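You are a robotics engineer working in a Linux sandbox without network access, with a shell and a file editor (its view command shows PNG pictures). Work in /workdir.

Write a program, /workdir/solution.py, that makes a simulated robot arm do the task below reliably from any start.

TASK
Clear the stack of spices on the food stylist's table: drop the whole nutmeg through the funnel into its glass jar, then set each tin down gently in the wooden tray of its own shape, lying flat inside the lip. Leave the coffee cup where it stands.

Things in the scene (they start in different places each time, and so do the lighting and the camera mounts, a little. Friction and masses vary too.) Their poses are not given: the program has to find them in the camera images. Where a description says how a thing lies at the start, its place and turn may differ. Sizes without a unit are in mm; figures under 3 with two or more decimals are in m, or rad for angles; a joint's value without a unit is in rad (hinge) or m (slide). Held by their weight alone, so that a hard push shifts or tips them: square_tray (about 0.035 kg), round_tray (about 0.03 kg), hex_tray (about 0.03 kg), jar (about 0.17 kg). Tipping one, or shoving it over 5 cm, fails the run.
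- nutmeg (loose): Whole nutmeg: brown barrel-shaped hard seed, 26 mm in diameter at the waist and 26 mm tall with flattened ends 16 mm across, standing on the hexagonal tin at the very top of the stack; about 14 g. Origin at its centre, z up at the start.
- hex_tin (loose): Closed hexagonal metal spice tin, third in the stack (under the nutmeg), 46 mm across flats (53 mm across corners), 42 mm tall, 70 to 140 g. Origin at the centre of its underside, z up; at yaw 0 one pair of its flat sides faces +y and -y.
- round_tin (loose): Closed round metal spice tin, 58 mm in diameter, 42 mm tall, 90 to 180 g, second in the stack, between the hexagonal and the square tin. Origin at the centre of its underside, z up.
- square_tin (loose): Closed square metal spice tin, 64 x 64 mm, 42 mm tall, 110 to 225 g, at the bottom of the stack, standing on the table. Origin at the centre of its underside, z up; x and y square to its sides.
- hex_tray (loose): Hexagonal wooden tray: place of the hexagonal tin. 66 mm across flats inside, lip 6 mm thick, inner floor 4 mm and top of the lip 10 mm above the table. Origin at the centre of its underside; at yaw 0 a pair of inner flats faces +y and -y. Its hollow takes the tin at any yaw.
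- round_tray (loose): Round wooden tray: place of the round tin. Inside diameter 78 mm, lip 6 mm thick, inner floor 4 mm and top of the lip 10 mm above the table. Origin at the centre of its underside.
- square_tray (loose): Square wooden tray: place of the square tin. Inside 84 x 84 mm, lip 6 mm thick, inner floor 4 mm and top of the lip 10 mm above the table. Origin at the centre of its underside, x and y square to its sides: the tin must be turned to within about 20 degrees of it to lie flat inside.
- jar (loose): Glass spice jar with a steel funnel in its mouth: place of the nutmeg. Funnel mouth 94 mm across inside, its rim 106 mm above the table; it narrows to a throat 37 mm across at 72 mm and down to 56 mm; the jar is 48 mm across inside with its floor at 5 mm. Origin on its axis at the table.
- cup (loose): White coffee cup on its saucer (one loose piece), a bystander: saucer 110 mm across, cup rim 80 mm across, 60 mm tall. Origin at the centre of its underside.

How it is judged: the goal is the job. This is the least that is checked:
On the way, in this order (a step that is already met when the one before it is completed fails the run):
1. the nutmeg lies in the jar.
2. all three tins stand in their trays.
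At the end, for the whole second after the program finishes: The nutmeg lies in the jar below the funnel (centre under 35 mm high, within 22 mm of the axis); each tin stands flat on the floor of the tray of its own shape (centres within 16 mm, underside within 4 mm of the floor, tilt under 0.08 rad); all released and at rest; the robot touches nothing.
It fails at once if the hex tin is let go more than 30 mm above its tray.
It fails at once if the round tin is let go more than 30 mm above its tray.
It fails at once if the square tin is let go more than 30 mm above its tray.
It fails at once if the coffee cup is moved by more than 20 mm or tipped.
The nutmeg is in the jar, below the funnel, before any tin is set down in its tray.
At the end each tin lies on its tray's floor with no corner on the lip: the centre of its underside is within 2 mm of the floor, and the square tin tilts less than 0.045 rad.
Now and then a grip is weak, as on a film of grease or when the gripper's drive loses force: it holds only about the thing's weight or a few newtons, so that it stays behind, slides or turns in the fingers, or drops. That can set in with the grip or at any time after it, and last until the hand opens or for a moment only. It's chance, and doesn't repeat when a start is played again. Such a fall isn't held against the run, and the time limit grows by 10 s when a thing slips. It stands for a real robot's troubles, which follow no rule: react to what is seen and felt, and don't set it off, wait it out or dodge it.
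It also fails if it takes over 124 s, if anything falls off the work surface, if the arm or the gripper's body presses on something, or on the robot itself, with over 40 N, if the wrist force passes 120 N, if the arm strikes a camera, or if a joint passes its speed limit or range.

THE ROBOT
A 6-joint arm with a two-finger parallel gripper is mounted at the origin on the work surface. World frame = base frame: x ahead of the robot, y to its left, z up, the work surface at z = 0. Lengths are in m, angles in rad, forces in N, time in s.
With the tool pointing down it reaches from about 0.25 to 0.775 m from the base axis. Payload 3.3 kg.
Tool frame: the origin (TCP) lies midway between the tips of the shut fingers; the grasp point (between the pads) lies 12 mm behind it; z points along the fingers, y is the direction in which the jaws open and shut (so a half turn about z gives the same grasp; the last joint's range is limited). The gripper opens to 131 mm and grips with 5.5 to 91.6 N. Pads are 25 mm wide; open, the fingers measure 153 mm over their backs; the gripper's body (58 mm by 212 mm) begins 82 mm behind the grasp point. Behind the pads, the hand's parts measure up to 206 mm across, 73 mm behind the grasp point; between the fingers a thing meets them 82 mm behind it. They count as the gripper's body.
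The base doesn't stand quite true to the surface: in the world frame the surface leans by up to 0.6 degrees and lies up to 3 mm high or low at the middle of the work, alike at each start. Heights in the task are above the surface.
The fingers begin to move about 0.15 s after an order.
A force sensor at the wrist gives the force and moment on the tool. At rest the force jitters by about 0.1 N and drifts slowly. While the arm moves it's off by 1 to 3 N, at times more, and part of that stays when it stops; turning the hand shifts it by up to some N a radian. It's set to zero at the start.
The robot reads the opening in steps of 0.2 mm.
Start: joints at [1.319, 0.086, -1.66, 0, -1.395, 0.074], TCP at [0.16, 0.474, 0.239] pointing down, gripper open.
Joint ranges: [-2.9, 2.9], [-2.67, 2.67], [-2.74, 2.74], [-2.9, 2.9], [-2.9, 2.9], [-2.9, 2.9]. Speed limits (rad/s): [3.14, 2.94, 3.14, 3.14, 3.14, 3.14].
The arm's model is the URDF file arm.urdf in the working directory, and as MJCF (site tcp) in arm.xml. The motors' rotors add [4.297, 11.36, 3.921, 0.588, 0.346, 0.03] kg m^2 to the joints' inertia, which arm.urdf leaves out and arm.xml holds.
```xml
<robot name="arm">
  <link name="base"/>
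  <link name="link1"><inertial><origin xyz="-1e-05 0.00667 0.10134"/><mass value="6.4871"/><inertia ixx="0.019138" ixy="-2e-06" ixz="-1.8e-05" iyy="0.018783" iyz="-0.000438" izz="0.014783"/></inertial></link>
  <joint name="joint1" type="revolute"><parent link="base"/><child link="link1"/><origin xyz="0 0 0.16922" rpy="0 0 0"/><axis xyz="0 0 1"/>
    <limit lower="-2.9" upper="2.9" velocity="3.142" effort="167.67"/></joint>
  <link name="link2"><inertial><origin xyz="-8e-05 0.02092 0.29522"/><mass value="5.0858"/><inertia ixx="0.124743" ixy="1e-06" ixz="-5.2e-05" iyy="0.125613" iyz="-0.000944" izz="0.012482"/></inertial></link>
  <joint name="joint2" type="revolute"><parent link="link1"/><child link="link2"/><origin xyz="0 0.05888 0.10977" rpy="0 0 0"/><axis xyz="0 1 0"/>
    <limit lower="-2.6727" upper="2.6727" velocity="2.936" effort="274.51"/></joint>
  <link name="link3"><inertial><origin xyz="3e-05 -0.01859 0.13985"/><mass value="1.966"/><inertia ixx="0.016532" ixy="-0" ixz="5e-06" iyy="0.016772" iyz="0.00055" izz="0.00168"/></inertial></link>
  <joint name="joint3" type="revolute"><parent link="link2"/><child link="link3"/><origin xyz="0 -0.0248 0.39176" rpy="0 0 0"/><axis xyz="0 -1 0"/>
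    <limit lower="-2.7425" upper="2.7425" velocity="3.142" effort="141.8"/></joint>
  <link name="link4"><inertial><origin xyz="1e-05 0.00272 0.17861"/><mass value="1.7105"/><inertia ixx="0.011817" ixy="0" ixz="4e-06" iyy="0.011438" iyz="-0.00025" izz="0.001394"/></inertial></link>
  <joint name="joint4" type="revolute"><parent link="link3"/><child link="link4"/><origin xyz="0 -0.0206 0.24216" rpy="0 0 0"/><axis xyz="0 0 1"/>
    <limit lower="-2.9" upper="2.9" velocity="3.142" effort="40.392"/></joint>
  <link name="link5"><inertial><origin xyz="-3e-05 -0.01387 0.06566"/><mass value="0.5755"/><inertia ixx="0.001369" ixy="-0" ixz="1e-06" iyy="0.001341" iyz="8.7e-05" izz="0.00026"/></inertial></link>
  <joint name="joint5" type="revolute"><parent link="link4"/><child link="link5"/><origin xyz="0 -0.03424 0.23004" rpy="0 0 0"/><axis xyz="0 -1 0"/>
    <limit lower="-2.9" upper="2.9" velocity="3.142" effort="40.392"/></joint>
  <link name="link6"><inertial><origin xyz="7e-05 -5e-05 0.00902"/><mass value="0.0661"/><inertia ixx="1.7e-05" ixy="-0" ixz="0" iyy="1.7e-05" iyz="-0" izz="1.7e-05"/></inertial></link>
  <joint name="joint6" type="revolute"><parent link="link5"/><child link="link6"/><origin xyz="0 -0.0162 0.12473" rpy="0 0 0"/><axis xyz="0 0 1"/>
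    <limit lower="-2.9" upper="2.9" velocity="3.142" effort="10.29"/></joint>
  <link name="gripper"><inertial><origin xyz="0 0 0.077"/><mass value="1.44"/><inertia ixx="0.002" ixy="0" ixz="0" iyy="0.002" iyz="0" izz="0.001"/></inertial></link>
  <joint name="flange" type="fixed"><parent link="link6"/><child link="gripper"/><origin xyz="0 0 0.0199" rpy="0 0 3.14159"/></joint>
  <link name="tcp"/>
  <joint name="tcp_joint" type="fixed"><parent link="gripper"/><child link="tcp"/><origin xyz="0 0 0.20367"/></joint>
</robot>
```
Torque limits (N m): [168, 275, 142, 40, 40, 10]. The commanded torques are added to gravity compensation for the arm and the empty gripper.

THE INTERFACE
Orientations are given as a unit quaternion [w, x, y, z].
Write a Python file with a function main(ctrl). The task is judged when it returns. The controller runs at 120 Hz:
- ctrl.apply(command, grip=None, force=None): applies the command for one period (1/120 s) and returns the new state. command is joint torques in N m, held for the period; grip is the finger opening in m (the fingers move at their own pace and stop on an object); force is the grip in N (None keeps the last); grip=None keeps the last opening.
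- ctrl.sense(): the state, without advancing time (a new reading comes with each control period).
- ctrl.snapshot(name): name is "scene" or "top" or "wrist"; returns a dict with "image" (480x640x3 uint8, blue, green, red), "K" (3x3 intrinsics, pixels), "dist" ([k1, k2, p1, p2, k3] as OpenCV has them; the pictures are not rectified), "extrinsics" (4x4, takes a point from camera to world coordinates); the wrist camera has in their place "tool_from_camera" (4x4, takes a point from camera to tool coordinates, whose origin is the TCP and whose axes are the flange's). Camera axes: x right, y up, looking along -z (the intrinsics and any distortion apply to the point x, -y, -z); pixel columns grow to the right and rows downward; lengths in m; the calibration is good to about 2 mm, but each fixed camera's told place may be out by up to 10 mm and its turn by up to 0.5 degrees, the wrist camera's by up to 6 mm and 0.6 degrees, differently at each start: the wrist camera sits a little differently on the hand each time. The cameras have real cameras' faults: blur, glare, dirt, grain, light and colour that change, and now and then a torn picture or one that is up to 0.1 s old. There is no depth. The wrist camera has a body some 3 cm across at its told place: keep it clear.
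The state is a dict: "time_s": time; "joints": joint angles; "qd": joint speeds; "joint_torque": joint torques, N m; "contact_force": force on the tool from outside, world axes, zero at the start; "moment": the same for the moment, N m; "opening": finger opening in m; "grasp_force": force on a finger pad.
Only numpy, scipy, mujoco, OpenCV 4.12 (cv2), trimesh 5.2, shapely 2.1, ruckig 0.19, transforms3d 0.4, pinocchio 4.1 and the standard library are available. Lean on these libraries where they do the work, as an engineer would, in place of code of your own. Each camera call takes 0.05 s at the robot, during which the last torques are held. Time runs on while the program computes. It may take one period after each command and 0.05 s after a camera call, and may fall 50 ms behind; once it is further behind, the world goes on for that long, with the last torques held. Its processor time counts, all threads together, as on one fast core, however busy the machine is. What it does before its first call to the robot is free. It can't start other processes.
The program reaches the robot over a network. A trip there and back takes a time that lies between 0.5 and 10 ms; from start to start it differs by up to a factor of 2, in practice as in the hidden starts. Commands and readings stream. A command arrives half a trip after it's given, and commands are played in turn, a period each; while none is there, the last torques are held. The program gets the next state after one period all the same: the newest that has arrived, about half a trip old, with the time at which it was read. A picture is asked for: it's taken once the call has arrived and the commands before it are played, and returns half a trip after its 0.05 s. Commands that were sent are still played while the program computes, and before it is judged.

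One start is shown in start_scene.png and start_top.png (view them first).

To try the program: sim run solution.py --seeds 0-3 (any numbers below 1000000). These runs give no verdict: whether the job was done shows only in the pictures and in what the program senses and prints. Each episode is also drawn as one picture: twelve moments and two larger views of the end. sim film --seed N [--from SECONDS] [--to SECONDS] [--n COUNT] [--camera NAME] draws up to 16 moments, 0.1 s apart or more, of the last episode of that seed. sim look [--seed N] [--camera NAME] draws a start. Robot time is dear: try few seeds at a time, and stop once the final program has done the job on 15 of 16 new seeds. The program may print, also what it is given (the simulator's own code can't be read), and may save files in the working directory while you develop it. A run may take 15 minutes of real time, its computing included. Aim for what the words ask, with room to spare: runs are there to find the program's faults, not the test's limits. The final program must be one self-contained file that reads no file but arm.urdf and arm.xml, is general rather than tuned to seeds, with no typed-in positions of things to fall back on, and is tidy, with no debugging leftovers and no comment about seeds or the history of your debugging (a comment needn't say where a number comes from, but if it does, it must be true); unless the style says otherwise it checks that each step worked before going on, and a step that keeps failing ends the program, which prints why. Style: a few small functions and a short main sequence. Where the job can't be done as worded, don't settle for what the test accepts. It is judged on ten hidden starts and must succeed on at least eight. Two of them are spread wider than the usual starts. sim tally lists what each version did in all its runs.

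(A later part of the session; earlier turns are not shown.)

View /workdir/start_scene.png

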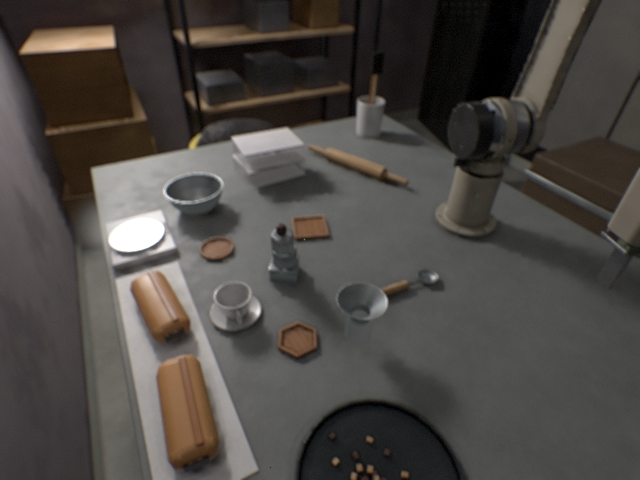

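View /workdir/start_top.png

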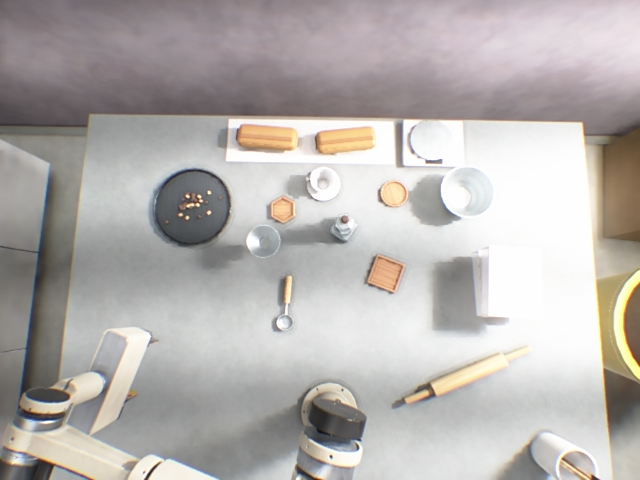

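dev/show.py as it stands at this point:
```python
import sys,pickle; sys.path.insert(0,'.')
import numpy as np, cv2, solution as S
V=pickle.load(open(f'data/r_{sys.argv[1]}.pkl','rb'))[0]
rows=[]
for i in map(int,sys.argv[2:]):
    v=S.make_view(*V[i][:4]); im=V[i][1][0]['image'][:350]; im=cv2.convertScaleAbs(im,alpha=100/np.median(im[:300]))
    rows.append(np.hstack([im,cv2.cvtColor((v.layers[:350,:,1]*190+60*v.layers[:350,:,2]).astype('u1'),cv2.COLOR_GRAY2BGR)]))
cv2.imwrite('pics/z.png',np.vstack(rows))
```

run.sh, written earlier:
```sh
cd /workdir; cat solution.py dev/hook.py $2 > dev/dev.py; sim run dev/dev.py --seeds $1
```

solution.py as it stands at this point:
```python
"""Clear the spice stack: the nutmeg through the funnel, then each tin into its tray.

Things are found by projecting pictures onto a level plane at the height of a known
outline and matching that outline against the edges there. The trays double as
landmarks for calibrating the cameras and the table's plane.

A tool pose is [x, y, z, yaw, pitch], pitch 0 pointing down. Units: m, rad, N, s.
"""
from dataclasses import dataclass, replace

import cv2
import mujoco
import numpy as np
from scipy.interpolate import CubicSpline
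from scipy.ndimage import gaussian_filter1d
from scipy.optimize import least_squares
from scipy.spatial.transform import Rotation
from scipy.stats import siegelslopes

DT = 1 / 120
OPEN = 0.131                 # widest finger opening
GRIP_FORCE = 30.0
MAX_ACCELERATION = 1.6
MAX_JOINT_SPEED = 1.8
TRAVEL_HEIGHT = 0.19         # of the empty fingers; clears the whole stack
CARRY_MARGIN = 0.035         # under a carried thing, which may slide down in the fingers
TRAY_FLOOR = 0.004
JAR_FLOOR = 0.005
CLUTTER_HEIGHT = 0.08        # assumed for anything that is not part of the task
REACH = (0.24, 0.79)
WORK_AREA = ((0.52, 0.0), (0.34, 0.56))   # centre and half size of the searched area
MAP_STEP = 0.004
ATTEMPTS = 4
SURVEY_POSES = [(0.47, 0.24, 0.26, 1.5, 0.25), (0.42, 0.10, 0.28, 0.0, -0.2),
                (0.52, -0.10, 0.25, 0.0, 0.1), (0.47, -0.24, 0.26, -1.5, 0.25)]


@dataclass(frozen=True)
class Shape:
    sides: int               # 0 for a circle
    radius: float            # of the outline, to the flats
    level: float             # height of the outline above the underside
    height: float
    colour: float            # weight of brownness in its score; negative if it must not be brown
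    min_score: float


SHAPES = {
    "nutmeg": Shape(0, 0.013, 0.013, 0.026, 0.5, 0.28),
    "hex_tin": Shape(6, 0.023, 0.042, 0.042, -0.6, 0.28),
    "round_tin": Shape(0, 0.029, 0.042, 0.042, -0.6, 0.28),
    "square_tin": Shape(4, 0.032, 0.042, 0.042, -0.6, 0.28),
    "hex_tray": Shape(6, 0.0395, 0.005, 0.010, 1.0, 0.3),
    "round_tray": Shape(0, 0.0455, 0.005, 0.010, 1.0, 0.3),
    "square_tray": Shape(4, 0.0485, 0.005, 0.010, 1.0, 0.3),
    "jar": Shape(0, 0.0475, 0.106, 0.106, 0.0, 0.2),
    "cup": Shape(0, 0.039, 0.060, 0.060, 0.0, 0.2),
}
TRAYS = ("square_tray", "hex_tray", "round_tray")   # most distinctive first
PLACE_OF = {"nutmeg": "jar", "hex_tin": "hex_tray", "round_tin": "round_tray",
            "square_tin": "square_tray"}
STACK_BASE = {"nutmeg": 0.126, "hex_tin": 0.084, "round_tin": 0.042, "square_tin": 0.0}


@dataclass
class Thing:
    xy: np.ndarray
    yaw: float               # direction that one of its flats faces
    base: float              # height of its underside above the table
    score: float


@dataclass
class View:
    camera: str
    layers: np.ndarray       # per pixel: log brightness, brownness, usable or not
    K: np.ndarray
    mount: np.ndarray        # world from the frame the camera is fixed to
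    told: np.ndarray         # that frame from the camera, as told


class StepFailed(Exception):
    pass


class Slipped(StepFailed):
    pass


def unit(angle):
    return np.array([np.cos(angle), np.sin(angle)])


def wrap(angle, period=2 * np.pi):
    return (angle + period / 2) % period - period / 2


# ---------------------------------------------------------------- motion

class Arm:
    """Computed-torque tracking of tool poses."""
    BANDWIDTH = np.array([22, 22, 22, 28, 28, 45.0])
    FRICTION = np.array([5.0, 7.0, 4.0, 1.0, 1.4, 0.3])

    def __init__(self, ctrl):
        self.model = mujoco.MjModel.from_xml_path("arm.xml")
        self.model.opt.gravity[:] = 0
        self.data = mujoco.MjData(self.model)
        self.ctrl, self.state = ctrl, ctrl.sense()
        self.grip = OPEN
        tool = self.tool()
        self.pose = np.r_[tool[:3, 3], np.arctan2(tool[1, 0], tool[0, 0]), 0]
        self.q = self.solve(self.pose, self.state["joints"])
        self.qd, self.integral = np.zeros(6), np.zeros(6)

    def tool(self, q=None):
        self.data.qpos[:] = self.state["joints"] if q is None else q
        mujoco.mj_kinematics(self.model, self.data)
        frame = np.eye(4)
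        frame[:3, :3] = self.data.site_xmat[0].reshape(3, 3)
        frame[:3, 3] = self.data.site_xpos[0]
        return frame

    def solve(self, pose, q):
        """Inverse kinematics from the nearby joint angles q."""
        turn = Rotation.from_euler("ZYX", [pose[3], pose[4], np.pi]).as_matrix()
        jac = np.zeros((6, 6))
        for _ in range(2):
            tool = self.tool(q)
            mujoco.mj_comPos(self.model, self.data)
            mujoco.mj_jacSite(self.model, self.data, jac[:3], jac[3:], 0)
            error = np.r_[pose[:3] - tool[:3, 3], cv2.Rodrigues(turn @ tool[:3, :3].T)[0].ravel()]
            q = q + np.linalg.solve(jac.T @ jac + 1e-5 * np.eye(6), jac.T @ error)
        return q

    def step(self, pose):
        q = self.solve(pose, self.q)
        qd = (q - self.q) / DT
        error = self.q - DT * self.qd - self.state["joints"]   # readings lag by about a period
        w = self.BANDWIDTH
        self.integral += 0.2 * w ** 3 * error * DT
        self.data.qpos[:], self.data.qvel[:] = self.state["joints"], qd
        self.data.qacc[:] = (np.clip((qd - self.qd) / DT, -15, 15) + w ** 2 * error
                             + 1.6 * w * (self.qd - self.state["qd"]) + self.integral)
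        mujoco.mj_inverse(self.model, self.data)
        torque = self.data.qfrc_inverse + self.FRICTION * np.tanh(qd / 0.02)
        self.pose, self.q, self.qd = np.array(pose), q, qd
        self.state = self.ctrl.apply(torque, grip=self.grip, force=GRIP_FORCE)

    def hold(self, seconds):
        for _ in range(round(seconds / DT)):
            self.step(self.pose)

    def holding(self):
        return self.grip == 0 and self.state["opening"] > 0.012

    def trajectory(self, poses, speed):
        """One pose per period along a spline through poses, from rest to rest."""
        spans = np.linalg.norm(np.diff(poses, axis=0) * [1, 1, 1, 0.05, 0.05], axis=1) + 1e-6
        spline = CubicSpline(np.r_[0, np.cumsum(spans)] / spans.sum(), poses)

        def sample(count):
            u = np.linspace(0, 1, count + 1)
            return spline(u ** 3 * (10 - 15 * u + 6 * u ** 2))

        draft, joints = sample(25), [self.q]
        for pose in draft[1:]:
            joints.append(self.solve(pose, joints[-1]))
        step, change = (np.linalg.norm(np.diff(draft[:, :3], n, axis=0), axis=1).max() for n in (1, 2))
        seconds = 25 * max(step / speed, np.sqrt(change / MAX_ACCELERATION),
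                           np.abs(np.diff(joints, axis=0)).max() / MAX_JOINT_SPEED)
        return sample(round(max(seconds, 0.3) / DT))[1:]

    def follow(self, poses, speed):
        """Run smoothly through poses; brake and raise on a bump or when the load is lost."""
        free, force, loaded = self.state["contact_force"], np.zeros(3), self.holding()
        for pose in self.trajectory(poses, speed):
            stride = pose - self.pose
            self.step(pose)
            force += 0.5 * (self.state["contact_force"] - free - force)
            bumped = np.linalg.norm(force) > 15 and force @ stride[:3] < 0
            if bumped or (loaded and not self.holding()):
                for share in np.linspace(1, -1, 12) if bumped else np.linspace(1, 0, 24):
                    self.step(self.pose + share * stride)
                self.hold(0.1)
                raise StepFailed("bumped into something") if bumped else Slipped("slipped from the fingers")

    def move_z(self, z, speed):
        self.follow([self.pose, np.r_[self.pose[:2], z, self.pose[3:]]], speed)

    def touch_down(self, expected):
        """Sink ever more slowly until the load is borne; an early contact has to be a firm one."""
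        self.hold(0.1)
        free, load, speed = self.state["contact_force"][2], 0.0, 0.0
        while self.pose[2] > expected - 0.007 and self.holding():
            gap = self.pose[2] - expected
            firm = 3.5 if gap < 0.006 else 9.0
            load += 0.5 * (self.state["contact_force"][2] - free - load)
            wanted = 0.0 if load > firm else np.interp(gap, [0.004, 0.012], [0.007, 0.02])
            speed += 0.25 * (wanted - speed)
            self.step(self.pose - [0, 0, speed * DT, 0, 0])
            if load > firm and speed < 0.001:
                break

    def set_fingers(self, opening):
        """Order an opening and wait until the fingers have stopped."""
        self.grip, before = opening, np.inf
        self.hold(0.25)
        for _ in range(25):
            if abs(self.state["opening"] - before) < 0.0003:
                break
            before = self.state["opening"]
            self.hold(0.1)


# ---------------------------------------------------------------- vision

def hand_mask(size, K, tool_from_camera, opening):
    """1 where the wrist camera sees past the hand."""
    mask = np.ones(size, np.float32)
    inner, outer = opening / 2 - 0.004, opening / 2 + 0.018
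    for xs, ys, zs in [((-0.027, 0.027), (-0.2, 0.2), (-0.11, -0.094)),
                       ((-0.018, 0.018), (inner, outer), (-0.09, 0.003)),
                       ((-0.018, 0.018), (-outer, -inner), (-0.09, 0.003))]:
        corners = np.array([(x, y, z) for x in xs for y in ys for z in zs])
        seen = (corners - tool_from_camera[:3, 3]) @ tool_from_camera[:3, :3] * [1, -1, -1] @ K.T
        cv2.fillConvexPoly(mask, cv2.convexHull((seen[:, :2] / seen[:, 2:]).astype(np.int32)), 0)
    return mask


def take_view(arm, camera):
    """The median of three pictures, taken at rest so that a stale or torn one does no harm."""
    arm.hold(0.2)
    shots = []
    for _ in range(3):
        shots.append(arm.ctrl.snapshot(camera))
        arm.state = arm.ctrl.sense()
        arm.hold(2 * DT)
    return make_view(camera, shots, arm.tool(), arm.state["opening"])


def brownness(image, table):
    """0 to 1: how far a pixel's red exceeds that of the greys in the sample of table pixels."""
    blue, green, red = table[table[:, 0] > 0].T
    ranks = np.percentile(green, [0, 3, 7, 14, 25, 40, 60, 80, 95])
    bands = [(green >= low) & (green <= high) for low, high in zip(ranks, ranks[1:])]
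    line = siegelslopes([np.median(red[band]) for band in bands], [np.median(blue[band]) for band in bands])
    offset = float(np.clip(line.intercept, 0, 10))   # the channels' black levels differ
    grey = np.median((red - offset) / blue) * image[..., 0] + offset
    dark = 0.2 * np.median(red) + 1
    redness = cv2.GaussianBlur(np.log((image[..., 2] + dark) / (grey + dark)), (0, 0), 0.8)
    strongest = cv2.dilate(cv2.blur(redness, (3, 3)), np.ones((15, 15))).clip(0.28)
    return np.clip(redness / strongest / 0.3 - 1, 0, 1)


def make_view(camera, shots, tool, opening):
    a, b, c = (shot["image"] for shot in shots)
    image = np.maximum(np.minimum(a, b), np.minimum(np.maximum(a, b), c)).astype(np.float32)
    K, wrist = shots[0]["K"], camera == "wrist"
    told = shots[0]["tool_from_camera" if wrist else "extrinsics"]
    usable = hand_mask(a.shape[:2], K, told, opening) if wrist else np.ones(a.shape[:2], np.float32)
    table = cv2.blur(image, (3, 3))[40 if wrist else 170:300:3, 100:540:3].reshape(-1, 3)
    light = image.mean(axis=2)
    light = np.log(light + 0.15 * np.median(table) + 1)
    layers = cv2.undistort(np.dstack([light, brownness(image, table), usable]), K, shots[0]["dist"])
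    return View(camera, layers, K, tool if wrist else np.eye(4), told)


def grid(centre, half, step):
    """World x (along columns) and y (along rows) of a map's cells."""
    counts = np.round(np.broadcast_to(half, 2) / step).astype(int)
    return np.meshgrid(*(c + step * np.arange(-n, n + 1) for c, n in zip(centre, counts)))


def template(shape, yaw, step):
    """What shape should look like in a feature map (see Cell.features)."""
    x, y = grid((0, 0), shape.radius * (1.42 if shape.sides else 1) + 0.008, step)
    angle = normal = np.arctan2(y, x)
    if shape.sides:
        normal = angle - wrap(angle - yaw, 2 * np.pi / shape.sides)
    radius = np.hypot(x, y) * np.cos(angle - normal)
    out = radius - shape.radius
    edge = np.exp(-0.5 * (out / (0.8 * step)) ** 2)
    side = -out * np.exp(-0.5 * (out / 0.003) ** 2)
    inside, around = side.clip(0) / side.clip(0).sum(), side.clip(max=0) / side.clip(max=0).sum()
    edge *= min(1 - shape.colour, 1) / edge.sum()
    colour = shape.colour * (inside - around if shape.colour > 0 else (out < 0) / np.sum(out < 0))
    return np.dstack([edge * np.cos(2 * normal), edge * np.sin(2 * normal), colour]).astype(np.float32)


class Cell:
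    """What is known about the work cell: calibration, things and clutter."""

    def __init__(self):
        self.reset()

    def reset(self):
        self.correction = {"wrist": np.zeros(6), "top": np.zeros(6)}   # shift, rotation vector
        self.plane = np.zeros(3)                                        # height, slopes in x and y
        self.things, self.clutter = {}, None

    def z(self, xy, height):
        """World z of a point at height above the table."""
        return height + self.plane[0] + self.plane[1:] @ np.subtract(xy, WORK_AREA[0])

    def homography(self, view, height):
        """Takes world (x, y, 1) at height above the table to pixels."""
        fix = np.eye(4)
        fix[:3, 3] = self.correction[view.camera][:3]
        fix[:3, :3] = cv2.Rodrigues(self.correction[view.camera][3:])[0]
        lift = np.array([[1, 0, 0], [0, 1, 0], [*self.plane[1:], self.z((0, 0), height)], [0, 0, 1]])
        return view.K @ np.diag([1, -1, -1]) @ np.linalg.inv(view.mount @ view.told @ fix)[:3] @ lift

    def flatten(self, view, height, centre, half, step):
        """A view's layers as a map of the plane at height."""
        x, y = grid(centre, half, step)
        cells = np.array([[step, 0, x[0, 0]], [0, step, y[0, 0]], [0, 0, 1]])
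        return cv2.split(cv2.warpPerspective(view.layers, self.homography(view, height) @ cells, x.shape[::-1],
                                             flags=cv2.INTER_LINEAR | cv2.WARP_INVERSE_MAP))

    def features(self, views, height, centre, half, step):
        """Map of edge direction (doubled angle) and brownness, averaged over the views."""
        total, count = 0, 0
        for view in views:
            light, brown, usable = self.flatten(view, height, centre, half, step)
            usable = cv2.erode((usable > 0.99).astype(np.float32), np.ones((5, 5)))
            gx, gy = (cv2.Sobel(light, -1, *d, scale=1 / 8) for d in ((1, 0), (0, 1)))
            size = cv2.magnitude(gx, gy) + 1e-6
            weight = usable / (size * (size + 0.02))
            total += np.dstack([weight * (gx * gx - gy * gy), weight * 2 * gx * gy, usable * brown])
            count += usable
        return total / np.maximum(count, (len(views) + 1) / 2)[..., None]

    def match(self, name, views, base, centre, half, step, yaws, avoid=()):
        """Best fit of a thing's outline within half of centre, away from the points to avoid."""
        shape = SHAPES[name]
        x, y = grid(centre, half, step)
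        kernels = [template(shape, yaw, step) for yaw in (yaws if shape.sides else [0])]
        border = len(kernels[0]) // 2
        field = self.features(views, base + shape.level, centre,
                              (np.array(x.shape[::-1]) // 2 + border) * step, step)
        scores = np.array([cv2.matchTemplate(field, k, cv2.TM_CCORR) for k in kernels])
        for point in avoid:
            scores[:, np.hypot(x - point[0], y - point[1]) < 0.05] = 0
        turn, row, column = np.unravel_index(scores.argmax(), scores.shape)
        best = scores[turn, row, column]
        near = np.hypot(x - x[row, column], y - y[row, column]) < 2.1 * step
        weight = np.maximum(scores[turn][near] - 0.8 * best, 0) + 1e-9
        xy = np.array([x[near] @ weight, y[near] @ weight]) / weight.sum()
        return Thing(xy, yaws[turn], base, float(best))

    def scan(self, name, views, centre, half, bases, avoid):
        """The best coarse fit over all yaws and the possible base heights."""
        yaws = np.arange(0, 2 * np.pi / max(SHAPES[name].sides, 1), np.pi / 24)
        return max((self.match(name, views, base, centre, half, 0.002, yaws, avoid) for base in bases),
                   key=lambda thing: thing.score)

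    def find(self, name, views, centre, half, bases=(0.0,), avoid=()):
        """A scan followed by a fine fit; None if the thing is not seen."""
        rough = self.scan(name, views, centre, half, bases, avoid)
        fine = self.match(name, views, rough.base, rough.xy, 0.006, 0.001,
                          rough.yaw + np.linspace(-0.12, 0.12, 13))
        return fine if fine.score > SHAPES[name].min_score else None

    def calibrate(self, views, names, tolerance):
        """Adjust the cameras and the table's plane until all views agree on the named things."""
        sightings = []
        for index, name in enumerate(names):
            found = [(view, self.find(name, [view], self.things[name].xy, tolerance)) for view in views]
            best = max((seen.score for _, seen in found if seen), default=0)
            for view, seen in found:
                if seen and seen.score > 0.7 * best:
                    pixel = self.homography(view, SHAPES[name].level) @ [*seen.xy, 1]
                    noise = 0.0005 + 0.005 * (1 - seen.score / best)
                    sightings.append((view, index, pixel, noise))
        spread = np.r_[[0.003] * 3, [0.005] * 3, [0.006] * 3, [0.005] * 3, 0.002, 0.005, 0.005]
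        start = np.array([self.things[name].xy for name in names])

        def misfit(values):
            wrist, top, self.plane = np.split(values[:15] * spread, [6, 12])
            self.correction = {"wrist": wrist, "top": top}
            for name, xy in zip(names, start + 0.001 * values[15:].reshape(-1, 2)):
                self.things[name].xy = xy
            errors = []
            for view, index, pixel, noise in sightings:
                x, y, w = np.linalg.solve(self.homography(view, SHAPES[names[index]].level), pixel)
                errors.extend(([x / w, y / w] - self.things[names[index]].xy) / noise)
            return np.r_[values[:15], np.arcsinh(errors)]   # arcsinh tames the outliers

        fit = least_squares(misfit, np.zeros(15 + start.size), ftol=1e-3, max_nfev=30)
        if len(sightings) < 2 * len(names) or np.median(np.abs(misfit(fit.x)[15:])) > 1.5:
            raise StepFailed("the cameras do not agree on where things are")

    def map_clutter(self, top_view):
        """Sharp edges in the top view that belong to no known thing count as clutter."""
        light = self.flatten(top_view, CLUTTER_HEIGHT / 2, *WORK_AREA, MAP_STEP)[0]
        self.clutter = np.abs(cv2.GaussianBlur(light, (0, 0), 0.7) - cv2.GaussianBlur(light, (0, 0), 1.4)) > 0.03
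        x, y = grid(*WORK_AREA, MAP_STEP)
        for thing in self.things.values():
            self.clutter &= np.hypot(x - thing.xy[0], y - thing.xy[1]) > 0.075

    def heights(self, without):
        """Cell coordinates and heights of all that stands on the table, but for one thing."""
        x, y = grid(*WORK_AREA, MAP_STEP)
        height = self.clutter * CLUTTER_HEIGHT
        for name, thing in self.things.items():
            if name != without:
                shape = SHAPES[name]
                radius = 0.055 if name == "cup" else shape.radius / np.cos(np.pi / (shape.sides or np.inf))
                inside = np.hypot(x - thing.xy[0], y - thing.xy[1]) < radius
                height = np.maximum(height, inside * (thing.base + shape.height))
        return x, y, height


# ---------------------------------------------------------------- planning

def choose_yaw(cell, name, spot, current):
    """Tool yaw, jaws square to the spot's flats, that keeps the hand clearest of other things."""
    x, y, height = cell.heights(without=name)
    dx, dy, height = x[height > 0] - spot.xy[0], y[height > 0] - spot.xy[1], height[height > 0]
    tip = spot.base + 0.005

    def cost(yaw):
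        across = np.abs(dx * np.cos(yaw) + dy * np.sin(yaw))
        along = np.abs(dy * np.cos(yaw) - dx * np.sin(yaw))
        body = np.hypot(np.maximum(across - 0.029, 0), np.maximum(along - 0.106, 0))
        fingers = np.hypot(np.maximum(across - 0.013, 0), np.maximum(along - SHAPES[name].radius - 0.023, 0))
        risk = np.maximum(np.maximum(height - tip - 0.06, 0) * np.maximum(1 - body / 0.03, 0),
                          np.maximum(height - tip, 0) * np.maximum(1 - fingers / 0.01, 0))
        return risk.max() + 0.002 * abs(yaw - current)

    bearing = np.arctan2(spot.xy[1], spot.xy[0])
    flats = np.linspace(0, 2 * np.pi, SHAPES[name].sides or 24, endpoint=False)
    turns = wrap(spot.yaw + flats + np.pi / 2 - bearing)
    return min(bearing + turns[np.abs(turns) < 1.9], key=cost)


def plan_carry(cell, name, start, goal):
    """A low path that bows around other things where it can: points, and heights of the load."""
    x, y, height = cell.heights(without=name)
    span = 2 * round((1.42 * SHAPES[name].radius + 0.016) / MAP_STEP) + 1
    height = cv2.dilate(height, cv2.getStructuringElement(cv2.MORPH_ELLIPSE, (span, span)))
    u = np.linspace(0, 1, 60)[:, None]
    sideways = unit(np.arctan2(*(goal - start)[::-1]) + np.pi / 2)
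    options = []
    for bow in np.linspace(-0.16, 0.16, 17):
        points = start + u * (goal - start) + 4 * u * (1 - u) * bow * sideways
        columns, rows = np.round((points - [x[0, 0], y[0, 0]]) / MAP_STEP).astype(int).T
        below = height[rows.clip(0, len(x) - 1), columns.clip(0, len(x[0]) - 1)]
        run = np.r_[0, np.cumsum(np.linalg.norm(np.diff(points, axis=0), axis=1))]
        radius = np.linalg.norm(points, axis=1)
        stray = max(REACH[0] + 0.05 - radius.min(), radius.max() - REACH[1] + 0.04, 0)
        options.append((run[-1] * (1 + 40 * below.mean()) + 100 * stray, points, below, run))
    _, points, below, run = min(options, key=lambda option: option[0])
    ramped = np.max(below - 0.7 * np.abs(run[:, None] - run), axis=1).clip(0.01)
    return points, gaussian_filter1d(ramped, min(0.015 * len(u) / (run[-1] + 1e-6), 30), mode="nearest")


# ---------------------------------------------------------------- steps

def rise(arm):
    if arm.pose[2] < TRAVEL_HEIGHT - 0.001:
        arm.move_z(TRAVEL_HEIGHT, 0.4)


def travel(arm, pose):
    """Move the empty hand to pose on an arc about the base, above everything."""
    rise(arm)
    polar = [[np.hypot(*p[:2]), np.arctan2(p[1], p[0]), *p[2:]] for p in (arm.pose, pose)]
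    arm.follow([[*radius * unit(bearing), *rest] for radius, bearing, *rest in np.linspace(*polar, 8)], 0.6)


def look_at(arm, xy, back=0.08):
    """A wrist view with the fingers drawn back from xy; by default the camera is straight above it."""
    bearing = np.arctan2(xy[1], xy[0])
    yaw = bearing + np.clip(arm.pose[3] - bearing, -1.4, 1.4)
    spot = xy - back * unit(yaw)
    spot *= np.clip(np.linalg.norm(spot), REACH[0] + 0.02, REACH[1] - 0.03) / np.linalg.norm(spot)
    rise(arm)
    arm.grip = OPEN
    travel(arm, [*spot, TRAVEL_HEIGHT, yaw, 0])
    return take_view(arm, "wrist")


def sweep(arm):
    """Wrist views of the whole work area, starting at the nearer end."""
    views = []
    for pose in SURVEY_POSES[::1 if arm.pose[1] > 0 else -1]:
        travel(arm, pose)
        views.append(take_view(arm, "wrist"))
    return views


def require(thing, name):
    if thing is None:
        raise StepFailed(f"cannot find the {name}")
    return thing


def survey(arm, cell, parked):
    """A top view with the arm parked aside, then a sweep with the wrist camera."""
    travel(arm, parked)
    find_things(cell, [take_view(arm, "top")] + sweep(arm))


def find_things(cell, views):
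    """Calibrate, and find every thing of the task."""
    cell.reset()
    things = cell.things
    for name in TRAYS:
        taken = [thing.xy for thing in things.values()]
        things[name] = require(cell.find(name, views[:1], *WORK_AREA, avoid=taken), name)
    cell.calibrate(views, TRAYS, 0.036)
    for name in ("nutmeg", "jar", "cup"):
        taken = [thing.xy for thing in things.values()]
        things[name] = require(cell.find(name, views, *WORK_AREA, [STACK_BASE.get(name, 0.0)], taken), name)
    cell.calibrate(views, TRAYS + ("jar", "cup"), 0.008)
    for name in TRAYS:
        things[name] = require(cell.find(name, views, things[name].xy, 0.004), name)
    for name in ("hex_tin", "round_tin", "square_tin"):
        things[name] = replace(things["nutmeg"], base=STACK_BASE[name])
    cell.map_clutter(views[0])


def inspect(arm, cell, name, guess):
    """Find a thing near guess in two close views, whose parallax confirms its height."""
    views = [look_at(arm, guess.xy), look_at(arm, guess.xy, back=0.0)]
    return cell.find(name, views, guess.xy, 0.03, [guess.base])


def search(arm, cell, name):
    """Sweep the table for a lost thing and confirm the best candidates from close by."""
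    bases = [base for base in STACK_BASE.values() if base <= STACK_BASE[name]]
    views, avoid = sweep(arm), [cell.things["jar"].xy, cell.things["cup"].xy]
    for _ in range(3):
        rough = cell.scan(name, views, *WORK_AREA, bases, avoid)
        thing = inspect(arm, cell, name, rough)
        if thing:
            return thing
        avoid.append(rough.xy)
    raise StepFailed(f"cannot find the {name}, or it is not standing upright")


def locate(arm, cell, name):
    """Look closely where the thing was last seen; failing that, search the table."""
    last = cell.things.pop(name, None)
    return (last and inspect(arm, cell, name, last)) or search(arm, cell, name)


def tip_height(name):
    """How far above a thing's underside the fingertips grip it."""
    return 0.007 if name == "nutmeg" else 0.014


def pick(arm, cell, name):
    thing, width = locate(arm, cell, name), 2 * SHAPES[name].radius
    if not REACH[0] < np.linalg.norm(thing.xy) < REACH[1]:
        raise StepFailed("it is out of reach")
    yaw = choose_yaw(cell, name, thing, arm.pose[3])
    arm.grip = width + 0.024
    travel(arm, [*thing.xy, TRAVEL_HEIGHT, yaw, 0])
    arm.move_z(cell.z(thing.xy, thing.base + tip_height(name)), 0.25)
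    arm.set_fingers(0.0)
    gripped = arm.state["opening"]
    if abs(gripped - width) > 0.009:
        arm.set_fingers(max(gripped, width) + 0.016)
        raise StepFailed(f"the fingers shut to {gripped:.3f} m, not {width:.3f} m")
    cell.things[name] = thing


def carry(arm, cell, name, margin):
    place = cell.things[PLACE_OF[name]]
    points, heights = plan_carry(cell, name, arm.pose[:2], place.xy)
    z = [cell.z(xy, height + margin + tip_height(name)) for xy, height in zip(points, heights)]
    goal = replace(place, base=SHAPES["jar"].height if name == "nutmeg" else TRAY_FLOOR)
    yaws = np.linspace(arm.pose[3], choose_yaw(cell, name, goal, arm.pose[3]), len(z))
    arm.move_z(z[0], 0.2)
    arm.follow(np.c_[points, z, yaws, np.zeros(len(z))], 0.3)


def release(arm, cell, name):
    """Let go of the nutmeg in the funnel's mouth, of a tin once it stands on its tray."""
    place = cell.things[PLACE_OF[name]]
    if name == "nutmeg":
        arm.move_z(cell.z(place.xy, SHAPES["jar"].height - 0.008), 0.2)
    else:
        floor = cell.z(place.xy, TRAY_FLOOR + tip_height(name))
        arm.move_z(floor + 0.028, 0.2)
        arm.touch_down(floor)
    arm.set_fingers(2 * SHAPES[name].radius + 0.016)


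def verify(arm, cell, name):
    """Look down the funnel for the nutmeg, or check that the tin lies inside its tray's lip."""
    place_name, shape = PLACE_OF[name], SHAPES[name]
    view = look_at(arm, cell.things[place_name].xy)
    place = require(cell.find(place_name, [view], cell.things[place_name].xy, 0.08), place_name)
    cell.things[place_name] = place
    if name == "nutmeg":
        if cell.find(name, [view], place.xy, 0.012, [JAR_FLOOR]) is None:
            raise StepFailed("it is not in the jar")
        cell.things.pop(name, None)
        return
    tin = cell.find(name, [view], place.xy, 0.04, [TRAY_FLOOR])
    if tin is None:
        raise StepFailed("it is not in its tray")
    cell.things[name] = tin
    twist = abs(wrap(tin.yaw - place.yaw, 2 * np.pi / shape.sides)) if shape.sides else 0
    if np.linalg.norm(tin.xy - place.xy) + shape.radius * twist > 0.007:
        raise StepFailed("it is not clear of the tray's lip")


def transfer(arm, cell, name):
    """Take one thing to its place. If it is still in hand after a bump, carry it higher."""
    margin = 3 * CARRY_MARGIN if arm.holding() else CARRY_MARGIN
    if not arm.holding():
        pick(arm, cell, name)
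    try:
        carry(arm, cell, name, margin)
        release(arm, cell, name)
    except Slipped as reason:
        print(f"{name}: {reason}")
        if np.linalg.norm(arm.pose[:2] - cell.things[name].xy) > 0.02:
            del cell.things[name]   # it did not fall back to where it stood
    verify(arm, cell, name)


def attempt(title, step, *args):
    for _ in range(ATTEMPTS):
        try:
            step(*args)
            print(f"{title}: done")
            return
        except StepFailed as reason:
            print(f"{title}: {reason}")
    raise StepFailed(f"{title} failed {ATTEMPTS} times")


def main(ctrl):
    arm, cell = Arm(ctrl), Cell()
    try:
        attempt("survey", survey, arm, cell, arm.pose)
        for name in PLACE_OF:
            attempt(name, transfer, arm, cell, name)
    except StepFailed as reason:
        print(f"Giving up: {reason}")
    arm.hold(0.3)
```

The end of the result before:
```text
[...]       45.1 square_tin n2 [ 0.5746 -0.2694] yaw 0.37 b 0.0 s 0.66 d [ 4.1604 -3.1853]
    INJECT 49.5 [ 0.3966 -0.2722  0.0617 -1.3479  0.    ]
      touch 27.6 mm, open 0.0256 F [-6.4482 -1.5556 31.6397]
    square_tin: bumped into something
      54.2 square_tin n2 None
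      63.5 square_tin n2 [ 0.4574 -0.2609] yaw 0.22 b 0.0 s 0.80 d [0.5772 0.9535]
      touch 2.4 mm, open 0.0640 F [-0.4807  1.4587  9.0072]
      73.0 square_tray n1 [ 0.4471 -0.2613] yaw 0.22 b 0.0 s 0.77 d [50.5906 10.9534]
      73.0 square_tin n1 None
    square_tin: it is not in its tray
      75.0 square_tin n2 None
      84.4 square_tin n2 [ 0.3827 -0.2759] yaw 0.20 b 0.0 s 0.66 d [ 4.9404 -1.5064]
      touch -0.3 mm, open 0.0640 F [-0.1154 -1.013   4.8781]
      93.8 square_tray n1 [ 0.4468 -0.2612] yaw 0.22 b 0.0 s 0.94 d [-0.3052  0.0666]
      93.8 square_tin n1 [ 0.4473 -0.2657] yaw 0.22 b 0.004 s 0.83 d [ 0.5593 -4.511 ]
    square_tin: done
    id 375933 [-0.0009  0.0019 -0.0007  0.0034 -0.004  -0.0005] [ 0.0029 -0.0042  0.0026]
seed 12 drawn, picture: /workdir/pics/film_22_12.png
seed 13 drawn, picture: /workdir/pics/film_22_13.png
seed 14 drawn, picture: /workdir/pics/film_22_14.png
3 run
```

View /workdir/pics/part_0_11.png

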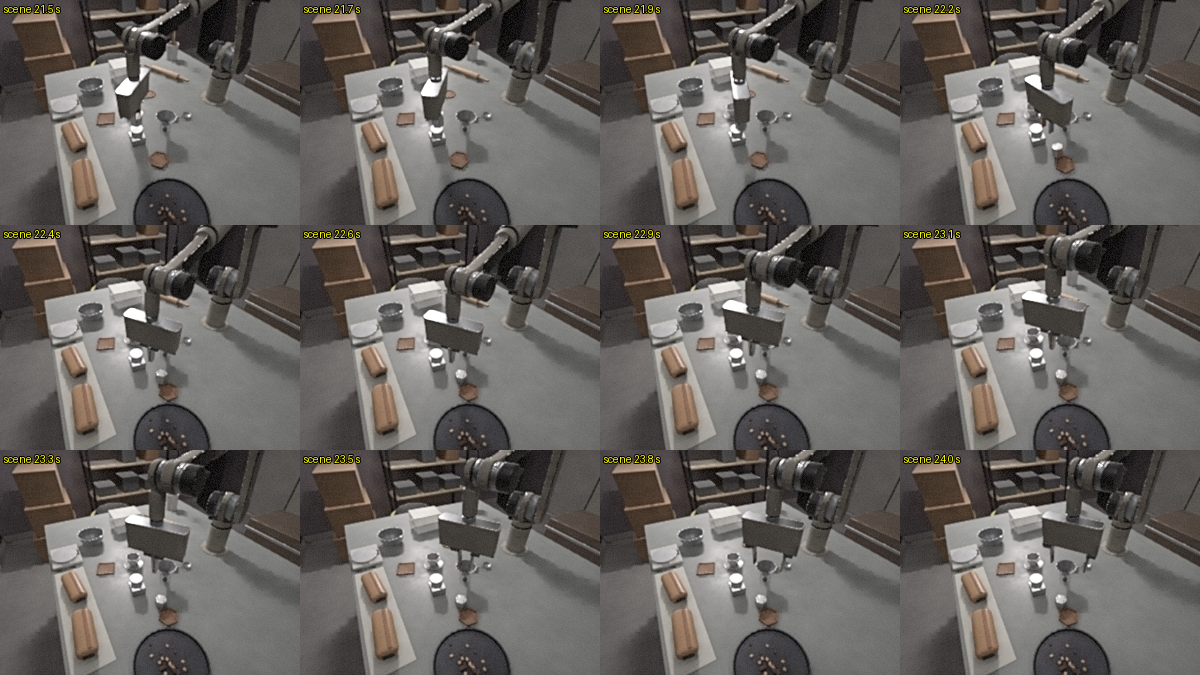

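```bash
cd /workdir; python3 dev/show.py 350239 0 5 10 12
```

View /workdir/pics/z.png

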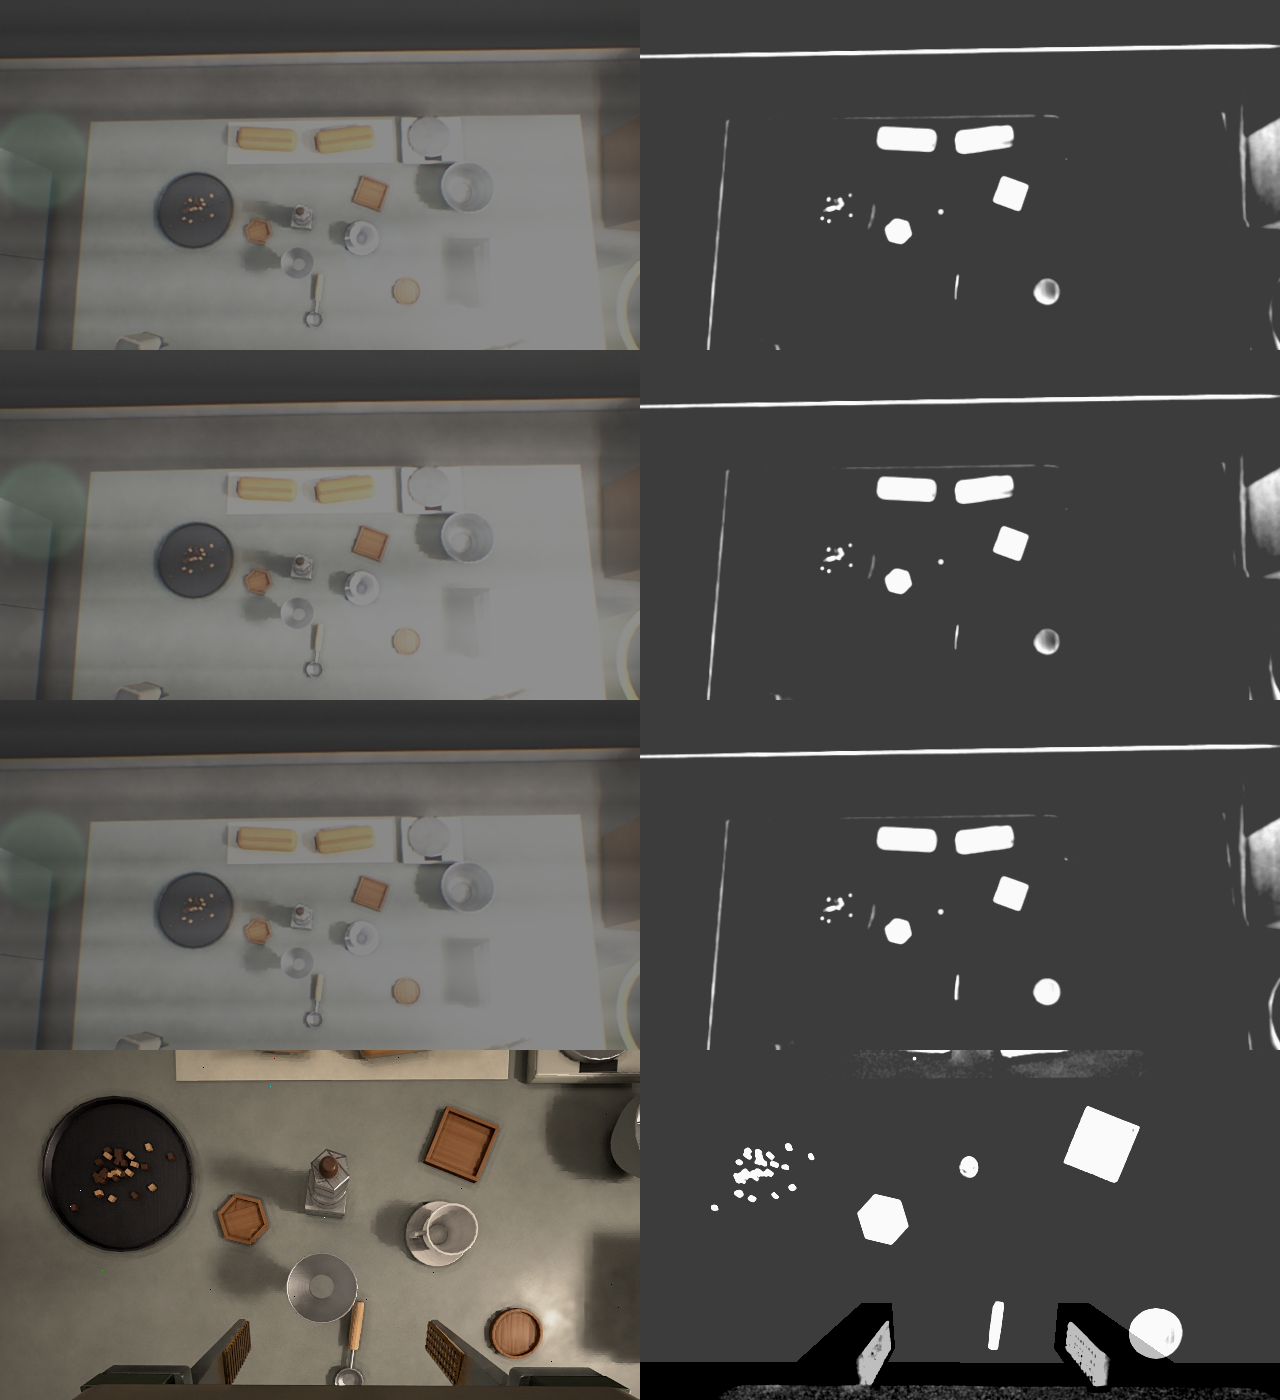

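```bash
cd /workdir; python3 - <<'E'
s=open('solution.py').read()
def rep(a,b):
    global s
    assert s.count(a)==1,a
    s=s.replace(a,b)
rep("""        things[name] = require(cell.find(name, views[:1], *WORK_AREA, avoid=taken), name)
""","""        seen = [cell.scan(name, [view], *WORK_AREA, [0.0], taken) for view in views]
        things[name] = max(seen, key=lambda thing: thing.score)
""")
rep("""            scores[:, np.hypot(x - point[0], y - point[1]) < 0.05] = 0
""","""            scores[:, np.hypot(x - point[0], y - point[1]) < 0.05] = 0
        scores[:, np.hypot(x, y) > REACH[1] + 0.02] = 0
""")
rep("""        free, force, loaded = self.state["contact_force"], np.zeros(3), self.holding()
""","""        free, force = self.state["contact_force"], np.zeros(3)
""")
rep("if bumped or (loaded and not self.holding()):","if bumped or self.slipped():")
rep('''        return self.grip == 0 and self.state["opening"] > 0.012
''','''        return self.gripped > 0.012

    def slipped(self):
        return self.holding() and abs(self.state["opening"] - self.gripped) > 0.003
''')
rep("self.grip = OPEN\n        tool","self.grip, self.gripped = OPEN, 0.0   # the ordered opening; the width the fingers shut on\n        tool")
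rep('''            self.hold(0.1)


# ---''','''            self.hold(0.1)
        self.gripped = self.state["opening"] if opening == 0 else 0.0


# ---''')
rep("""        while self.pose[2] > expected - 0.007 and self.holding():
""","""        while self.pose[2] > expected - 0.007:
            if self.slipped():
                raise Slipped("slipped in the fingers")
""")
rep('"slipped from the fingers"','"slipped in the fingers"')
rep("""    gripped = arm.state["opening"]
""","""    gripped = arm.gripped
""")
a=s.index('    twist = abs('); b=s.index('def attempt')
s=s[:a]+'''    offset = np.linalg.norm(tin.xy - place.xy)
    if shape.sides:
        flats = place.yaw + np.linspace(0, 2 * np.pi, shape.sides, endpoint=False)
        twist = abs(wrap(tin.yaw - place.yaw, 2 * np.pi / shape.sides))
        offset = np.max((tin.xy - place.xy) @ unit(flats)) + shape.radius * np.tan(np.pi / shape.sides) * twist
    if offset > 0.0045:   # half the play: a tin on the lip leans inward and so looks better centred
        raise StepFailed("it is not clear of the tray's lip")


def back_off(arm, cell, name):
    """After a slip, get clear of what fell and feel whether the fingers still hold it."""
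    arm.move_z(arm.pose[2] + 0.025, 0.2)
    arm.set_fingers(0.0)
    if arm.holding():
        raise StepFailed("it is still in the fingers")
    if name in cell.things and np.linalg.norm(arm.pose[:2] - cell.things[name].xy) > 0.02:
        del cell.things[name]   # it did not fall back to where it stood


def transfer(arm, cell, name):
    """Take one thing to its place; if it is still in hand from a failed try, carry it higher."""
    margin = 2 * CARRY_MARGIN if arm.holding() else CARRY_MARGIN
    if not arm.holding():
        pick(arm, cell, name)
    try:
        carry(arm, cell, name, margin)
        release(arm, cell, name)
    except Slipped as reason:
        print(f"{name}: {reason}")
        back_off(arm, cell, name)
    verify(arm, cell, name)


'''+s[b:]
rep("""    arm.move_z(arm.pose[2] + 0.025, 0.2)
""","""    arm.gripped = 0.0
    arm.move_z(arm.pose[2] + 0.025, 0.2)
""")
rep("if name in cell.things and np.linalg","if np.linalg")
open('solution.py','w').write(s)
E
cat > dev/off7.py <<'E'
import sys,pickle,time,glob; sys.path.insert(0,'.')
import numpy as np, cv2, solution as S
np.set_printoptions(precision=4,suppress=True,linewidth=170); cv2.setNumThreads(1)
for f in sorted(glob.glob('data/r_*')):
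    V=pickle.load(open(f,'rb'))[0]; vs=[S.make_view(*v[:4]) for v in V[:5]]
    c=S.Cell(); t=time.process_time(); S.find_things(c,vs); print(f,round(time.process_time()-t,1),c.plane,*[f'{n[:8]} {k.xy.round(2)} {k.score:.2f}' for n,k in list(c.things.items())[:6]])
E
OMP_NUM_THREADS=1 python3 dev/off7.py; sed -i 's/opening.\]+0.004/opening'"'"']+0.005/' dev/i2.py dev/i1.py; bash dev/run.sh 12,14 dev/i2.py
```

```text
data/r_338973.pkl 6.4 [ 0.0022 -0.0026 -0.0022] square_t [ 0.59 -0.19] 0.89 hex_tray [ 0.44 -0.3 ] 0.83 round_tr [0.52 0.24] 0.90 nutmeg [0.44 0.04] 0.52 jar [0.65 0.21] 0.60 cup [0.67 0.02] 0.68
data/r_343292.pkl 6.5 [ 0.0018 -0.0004 -0.0039] square_t [ 0.64 -0.24] 0.90 hex_tray [0.67 0.22] 0.86 round_tr [ 0.51 -0.16] 0.91 nutmeg [0.52 0.09] 0.58 jar [0.39 0.21] 0.53 cup [ 0.7  -0.03] 0.57
data/r_345181.pkl 6.0 [ 0.0007 -0.0003  0.0018] square_t [0.54 0.26] 0.89 hex_tray [0.5  0.08] 0.89 round_tr [ 0.62 -0.2 ] 0.90 nutmeg [0.7  0.05] 0.64 jar [ 0.45 -0.25] 0.72 cup [ 0.56 -0.06] 0.64
data/r_350239.pkl 6.4 [0.0004 0.0002 0.0038] square_t [ 0.68 -0.12] 0.88 hex_tray [0.56 0.25] 0.88 round_tr [ 0.36 -0.23] 0.66 nutmeg [0.59 0.1 ] 0.60 jar [0.44 0.11] 0.61 cup [ 0.53 -0.09] 0.61
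data/r_355252.pkl 6.5 [ 0.0007 -0.0053  0.0005] square_t [0.68 0.2 ] 0.86 hex_tray [0.42 0.36] 0.85 round_tr [ 0.47 -0.06] 0.77 nutmeg [ 0.41 -0.17] 0.38 jar [ 0.59 -0.08] 0.63 cup [0.72 0.01] 0.56
data/r_358300.pkl 6.2 [ 0.0019 -0.0047 -0.0035] square_t [0.39 0.19] 0.83 hex_tray [ 0.42 -0.19] 0.88 round_tr [ 0.6  -0.13] 0.90 nutmeg [0.63 0.21] 0.55 jar [0.57 0.02] 0.60 cup [ 0.72 -0.04] 0.60
data/r_362802.pkl 6.6 [ 0.0018 -0.002   0.0043] square_t [0.41 0.32] 0.83 hex_tray [0.66 0.14] 0.87 round_tr [ 0.66 -0.17] 0.75 nutmeg [0.45 0.09] 0.50 jar [ 0.55 -0.18] 0.64 cup [ 0.71 -0.01] 0.60
data/r_370864.pkl 6.0 [ 0.0016 -0.0048 -0.0011] square_t [0.51 0.01] 0.87 hex_tray [0.4  0.36] 0.78 round_tr [ 0.37 -0.34] 0.77 nutmeg [ 0.64 -0.27] 0.53 jar [0.64 0.14] 0.64 cup [ 0.65 -0.02] 0.62
data/r_375933.pkl 6.1 [ 0.0029 -0.0043  0.0026] square_t [ 0.4  -0.27] 0.82 hex_tray [0.46 0.25] 0.87 round_tr [0.6  0.09] 0.85 nutmeg [ 0.57 -0.27] 0.58 jar [0.64 0.19] 0.53 cup [ 0.7  -0.04] 0.60
data/r_377227.pkl 6.0 [ 0.0012 -0.0018 -0.0032] square_t [ 0.43 -0.01] 0.89 hex_tray [ 0.52 -0.12] 0.88 round_tr [0.39 0.35] 0.84 nutmeg [ 0.43 -0.27] 0.47 jar [0.7 0.1] 0.53 cup [ 0.66 -0.03] 0.61
data/r_379670.pkl 5.6 [0.0019 0.0003 0.0008] square_t [0.5  0.17] 0.90 hex_tray [ 0.7  -0.17] 0.86 round_tr [0.35 0.28] 0.80 nutmeg [ 0.56 -0.2 ] 0.66 jar [0.43 0.02] 0.54 cup [ 0.7  -0.02] 0.62
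data/r_380688.pkl 5.9 [0.0019 0.0008 0.0042] square_t [0.61 0.16] 0.88 hex_tray [ 0.66 -0.1 ] 0.88 round_tr [0.47 0.31] 0.86 nutmeg [ 0.51 -0.17] 0.52 jar [0.46 0.11] 0.62 cup [0.71 0.03] 0.64
seed 12: ran (79.59 s, 5.51 s of it while the program computed)
  peaks (forces smoothed over 0.04 s; joint_speed as a share of its limit): {'wrist_N': 7.94, 'joint_speed': 0.58}
  printed:
      7.0 nutmeg n5 [0.4501 0.0872] yaw -0.12 b 0.126 s 0.50 d 
    survey: done
      14.7 nutmeg n2 [0.4493 0.0871] yaw -0.12 b 0.126 s 0.59 d [-0.8422 -0.1246]
      21.6 jar n1 [ 0.5496 -0.1768] yaw -0.12 b 0.0 s 0.76 d [-1.0188  0.2487]
      21.6 nutmeg n1 [ 0.5482 -0.177 ] yaw -0.12 b 0.005 s 0.53 d [-1.3251 -0.1689]
    nutmeg: done
      24.0 hex_tin n2 [0.4515 0.0881] yaw 0.90 b 0.084 s 0.58 d [1.3442 0.8492]
      touch -0.9 mm, open 0.0459 F [-1.4399 -0.18    6.1823]
      32.6 hex_tray n1 [0.6628 0.1432] yaw 0.48 b 0.0 s 0.95 d [0.0703 0.1946]
      32.6 hex_tin n1 [0.6621 0.1419] yaw 0.48 b 0.004 s 0.84 d [-0.7204 -1.2717]
    hex_tin: done
      35.0 round_tin n2 [0.4535 0.0865] yaw -0.12 b 0.042 s 0.49 d [ 3.424  -0.6628]
    INJECT 37.7 [ 0.4883  0.0679  0.0932 -0.12    0.    ]
    round_tin: slipped in the fingers
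      40.7 round_tray n1 [ 0.6563 -0.1688] yaw -0.12 b 0.0 s 0.89 d [0.2769 0.9058]
      40.7 round_tin n1 None
    round_tin: it is not in its tray
      49.3 round_tin n2 [0.5169 0.0273] yaw -0.12 b 0.0 s 0.60 d [-0.333   2.3717]
      touch 0.4 mm, open 0.0576 F [-0.3478  1.4722  3.917 ]
      59.4 round_tray n1 [ 0.6568 -0.1684] yaw -0.12 b 0.0 s 0.85 d [0.4644 0.3644]
      59.4 round_tin n1 [ 0.6559 -0.1701] yaw -0.12 b 0.004 s 0.82 d [-0.8735 -1.6673]
    round_tin: done
      61.9 square_tin n2 [0.4558 0.0892] yaw 1.35 b 0.0 s 0.66 d [5.6553 1.9545]
    INJECT 65.7 [0.4122 0.3205 0.0624 1.1567 0.    ]
    square_tin: slipped in the fingers
      68.5 square_tray n1 [0.4283 0.3192] yaw 1.18 b 0.0 s 0.76 d [16.792  -4.8719]
      68.5 square_tin n1 [0.4384 0.318 ] yaw 1.20 b 0.004 s 0.79 d [10.1385 -1.134 ]
    square_tin: it is not clear of the tray's lip
      70.3 square_tin n2 [0.4387 0.3186] yaw 1.18 b 0.004 s 0.78 d [0.2464 0.5987]
      touch 0.2 mm, open 0.0640 F [-1.1422 -0.4763  7.9271]
      77.8 square_tray n1 [0.4298 0.3193] yaw 1.18 b 0.0 s 0.91 d [1.5271 0.0857]
      77.8 square_tin n1 [0.4298 0.3186] yaw 1.18 b 0.004 s 0.85 d [-0.025  -0.6863]
    square_tin: done
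    id 362802 [ 0.0009  0.0003 -0.0046  0.0021 -0.0041 -0.0025] [ 0.0018 -0.002   0.0043]
seed 14: ran (72.99 s, 3.77 s of it while the program computed)
  peaks (forces smoothed over 0.04 s; joint_speed as a share of its limit): {'wrist_N': 9.34, 'joint_speed': 0.58}
  printed:
    survey: done
      12.4 nutmeg n2 [ 0.5699 -0.2655] yaw -0.12 b 0.126 s 0.67 d [-0.4146  0.625 ]
      20.5 jar n1 [0.6343 0.1895] yaw -0.12 b 0.0 s 0.74 d [-0.8743  0.7815]
      20.5 nutmeg n1 [0.6323 0.1886] yaw -0.12 b 0.005 s 0.61 d [-1.9519 -0.9003]
    nutmeg: done
      23.3 hex_tin n2 [ 0.5741 -0.266 ] yaw -0.02 b 0.084 s 0.60 d [3.7208 0.1816]
    hex_tin: slipped in the fingers
      28.9 hex_tray n1 [0.4546 0.2534] yaw 0.54 b 0.0 s 0.98 d [-0.8419  0.0914]
      28.9 hex_tin n1 None
    hex_tin: it is not in its tray
      32.1 hex_tin n2 [ 0.5787 -0.2659] yaw -0.02 b 0.084 s 0.61 d [4.6612 0.1207]
      touch -0.3 mm, open 0.0459 F [-1.1177 -0.8724  8.0412]
      42.2 hex_tray n1 [0.4559 0.2537] yaw 0.54 b 0.0 s 0.98 d [1.3366 0.2537]
      42.2 hex_tin n1 [0.4558 0.2533] yaw 0.54 b 0.004 s 0.79 d [-0.1537 -0.416 ]
    hex_tin: done
      45.5 round_tin n2 [ 0.5742 -0.2684] yaw -0.12 b 0.042 s 0.48 d [ 3.8477 -2.2419]
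    INJECT 49.5 [0.5735 0.0582 0.0618 1.1646 0.    ]
    round_tin: slipped in the fingers
      52.2 round_tray n1 [0.6026 0.089 ] yaw -0.12 b 0.0 s 0.95 d [-0.5339 -0.2621]
      52.2 round_tin n1 [0.6055 0.0884] yaw -0.12 b 0.004 s 0.71 d [ 2.9076 -0.653 ]
    round_tin: done
      54.7 square_tin n2 [ 0.5745 -0.2695] yaw 0.37 b 0.0 s 0.67 d [ 4.1314 -3.324 ]
    INJECT 59.1 [ 0.3966 -0.2722  0.0617 -1.3479  0.    ]
    square_tin: slipped in the fingers
      61.9 square_tray n1 [ 0.3972 -0.2718] yaw 0.22 b 0.0 s 0.81 d [0.7055 0.4167]
      61.9 square_tin n1 [ 0.407  -0.2708] yaw 0.22 b 0.004 s 0.79 d [9.8178 1.0183]
    square_tin: it is not clear of the tray's lip
      63.8 square_tin n2 [ 0.407  -0.2712] yaw 0.22 b 0.004 s 0.75 d [-0.0607 -0.4198]
      touch 0.2 mm, open 0.0640 F [-0.6448  0.7714  8.9322]
      71.2 square_tray n1 [ 0.3967 -0.2721] yaw 0.22 b 0.0 s 0.93 d [-0.4992 -0.26  ]
      71.2 square_tin n1 [ 0.3964 -0.2711] yaw 0.22 b 0.004 s 0.81 d [-0.3385  0.9444]
    square_tin: done
    id 375933 [-0.0009  0.0019 -0.0007  0.0035 -0.004  -0.0005] [ 0.0029 -0.0043  0.0026]
seed 12 drawn, picture: /workdir/pics/film_24_12.png
seed 14 drawn, picture: /workdir/pics/film_24_14.png
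2 run
```

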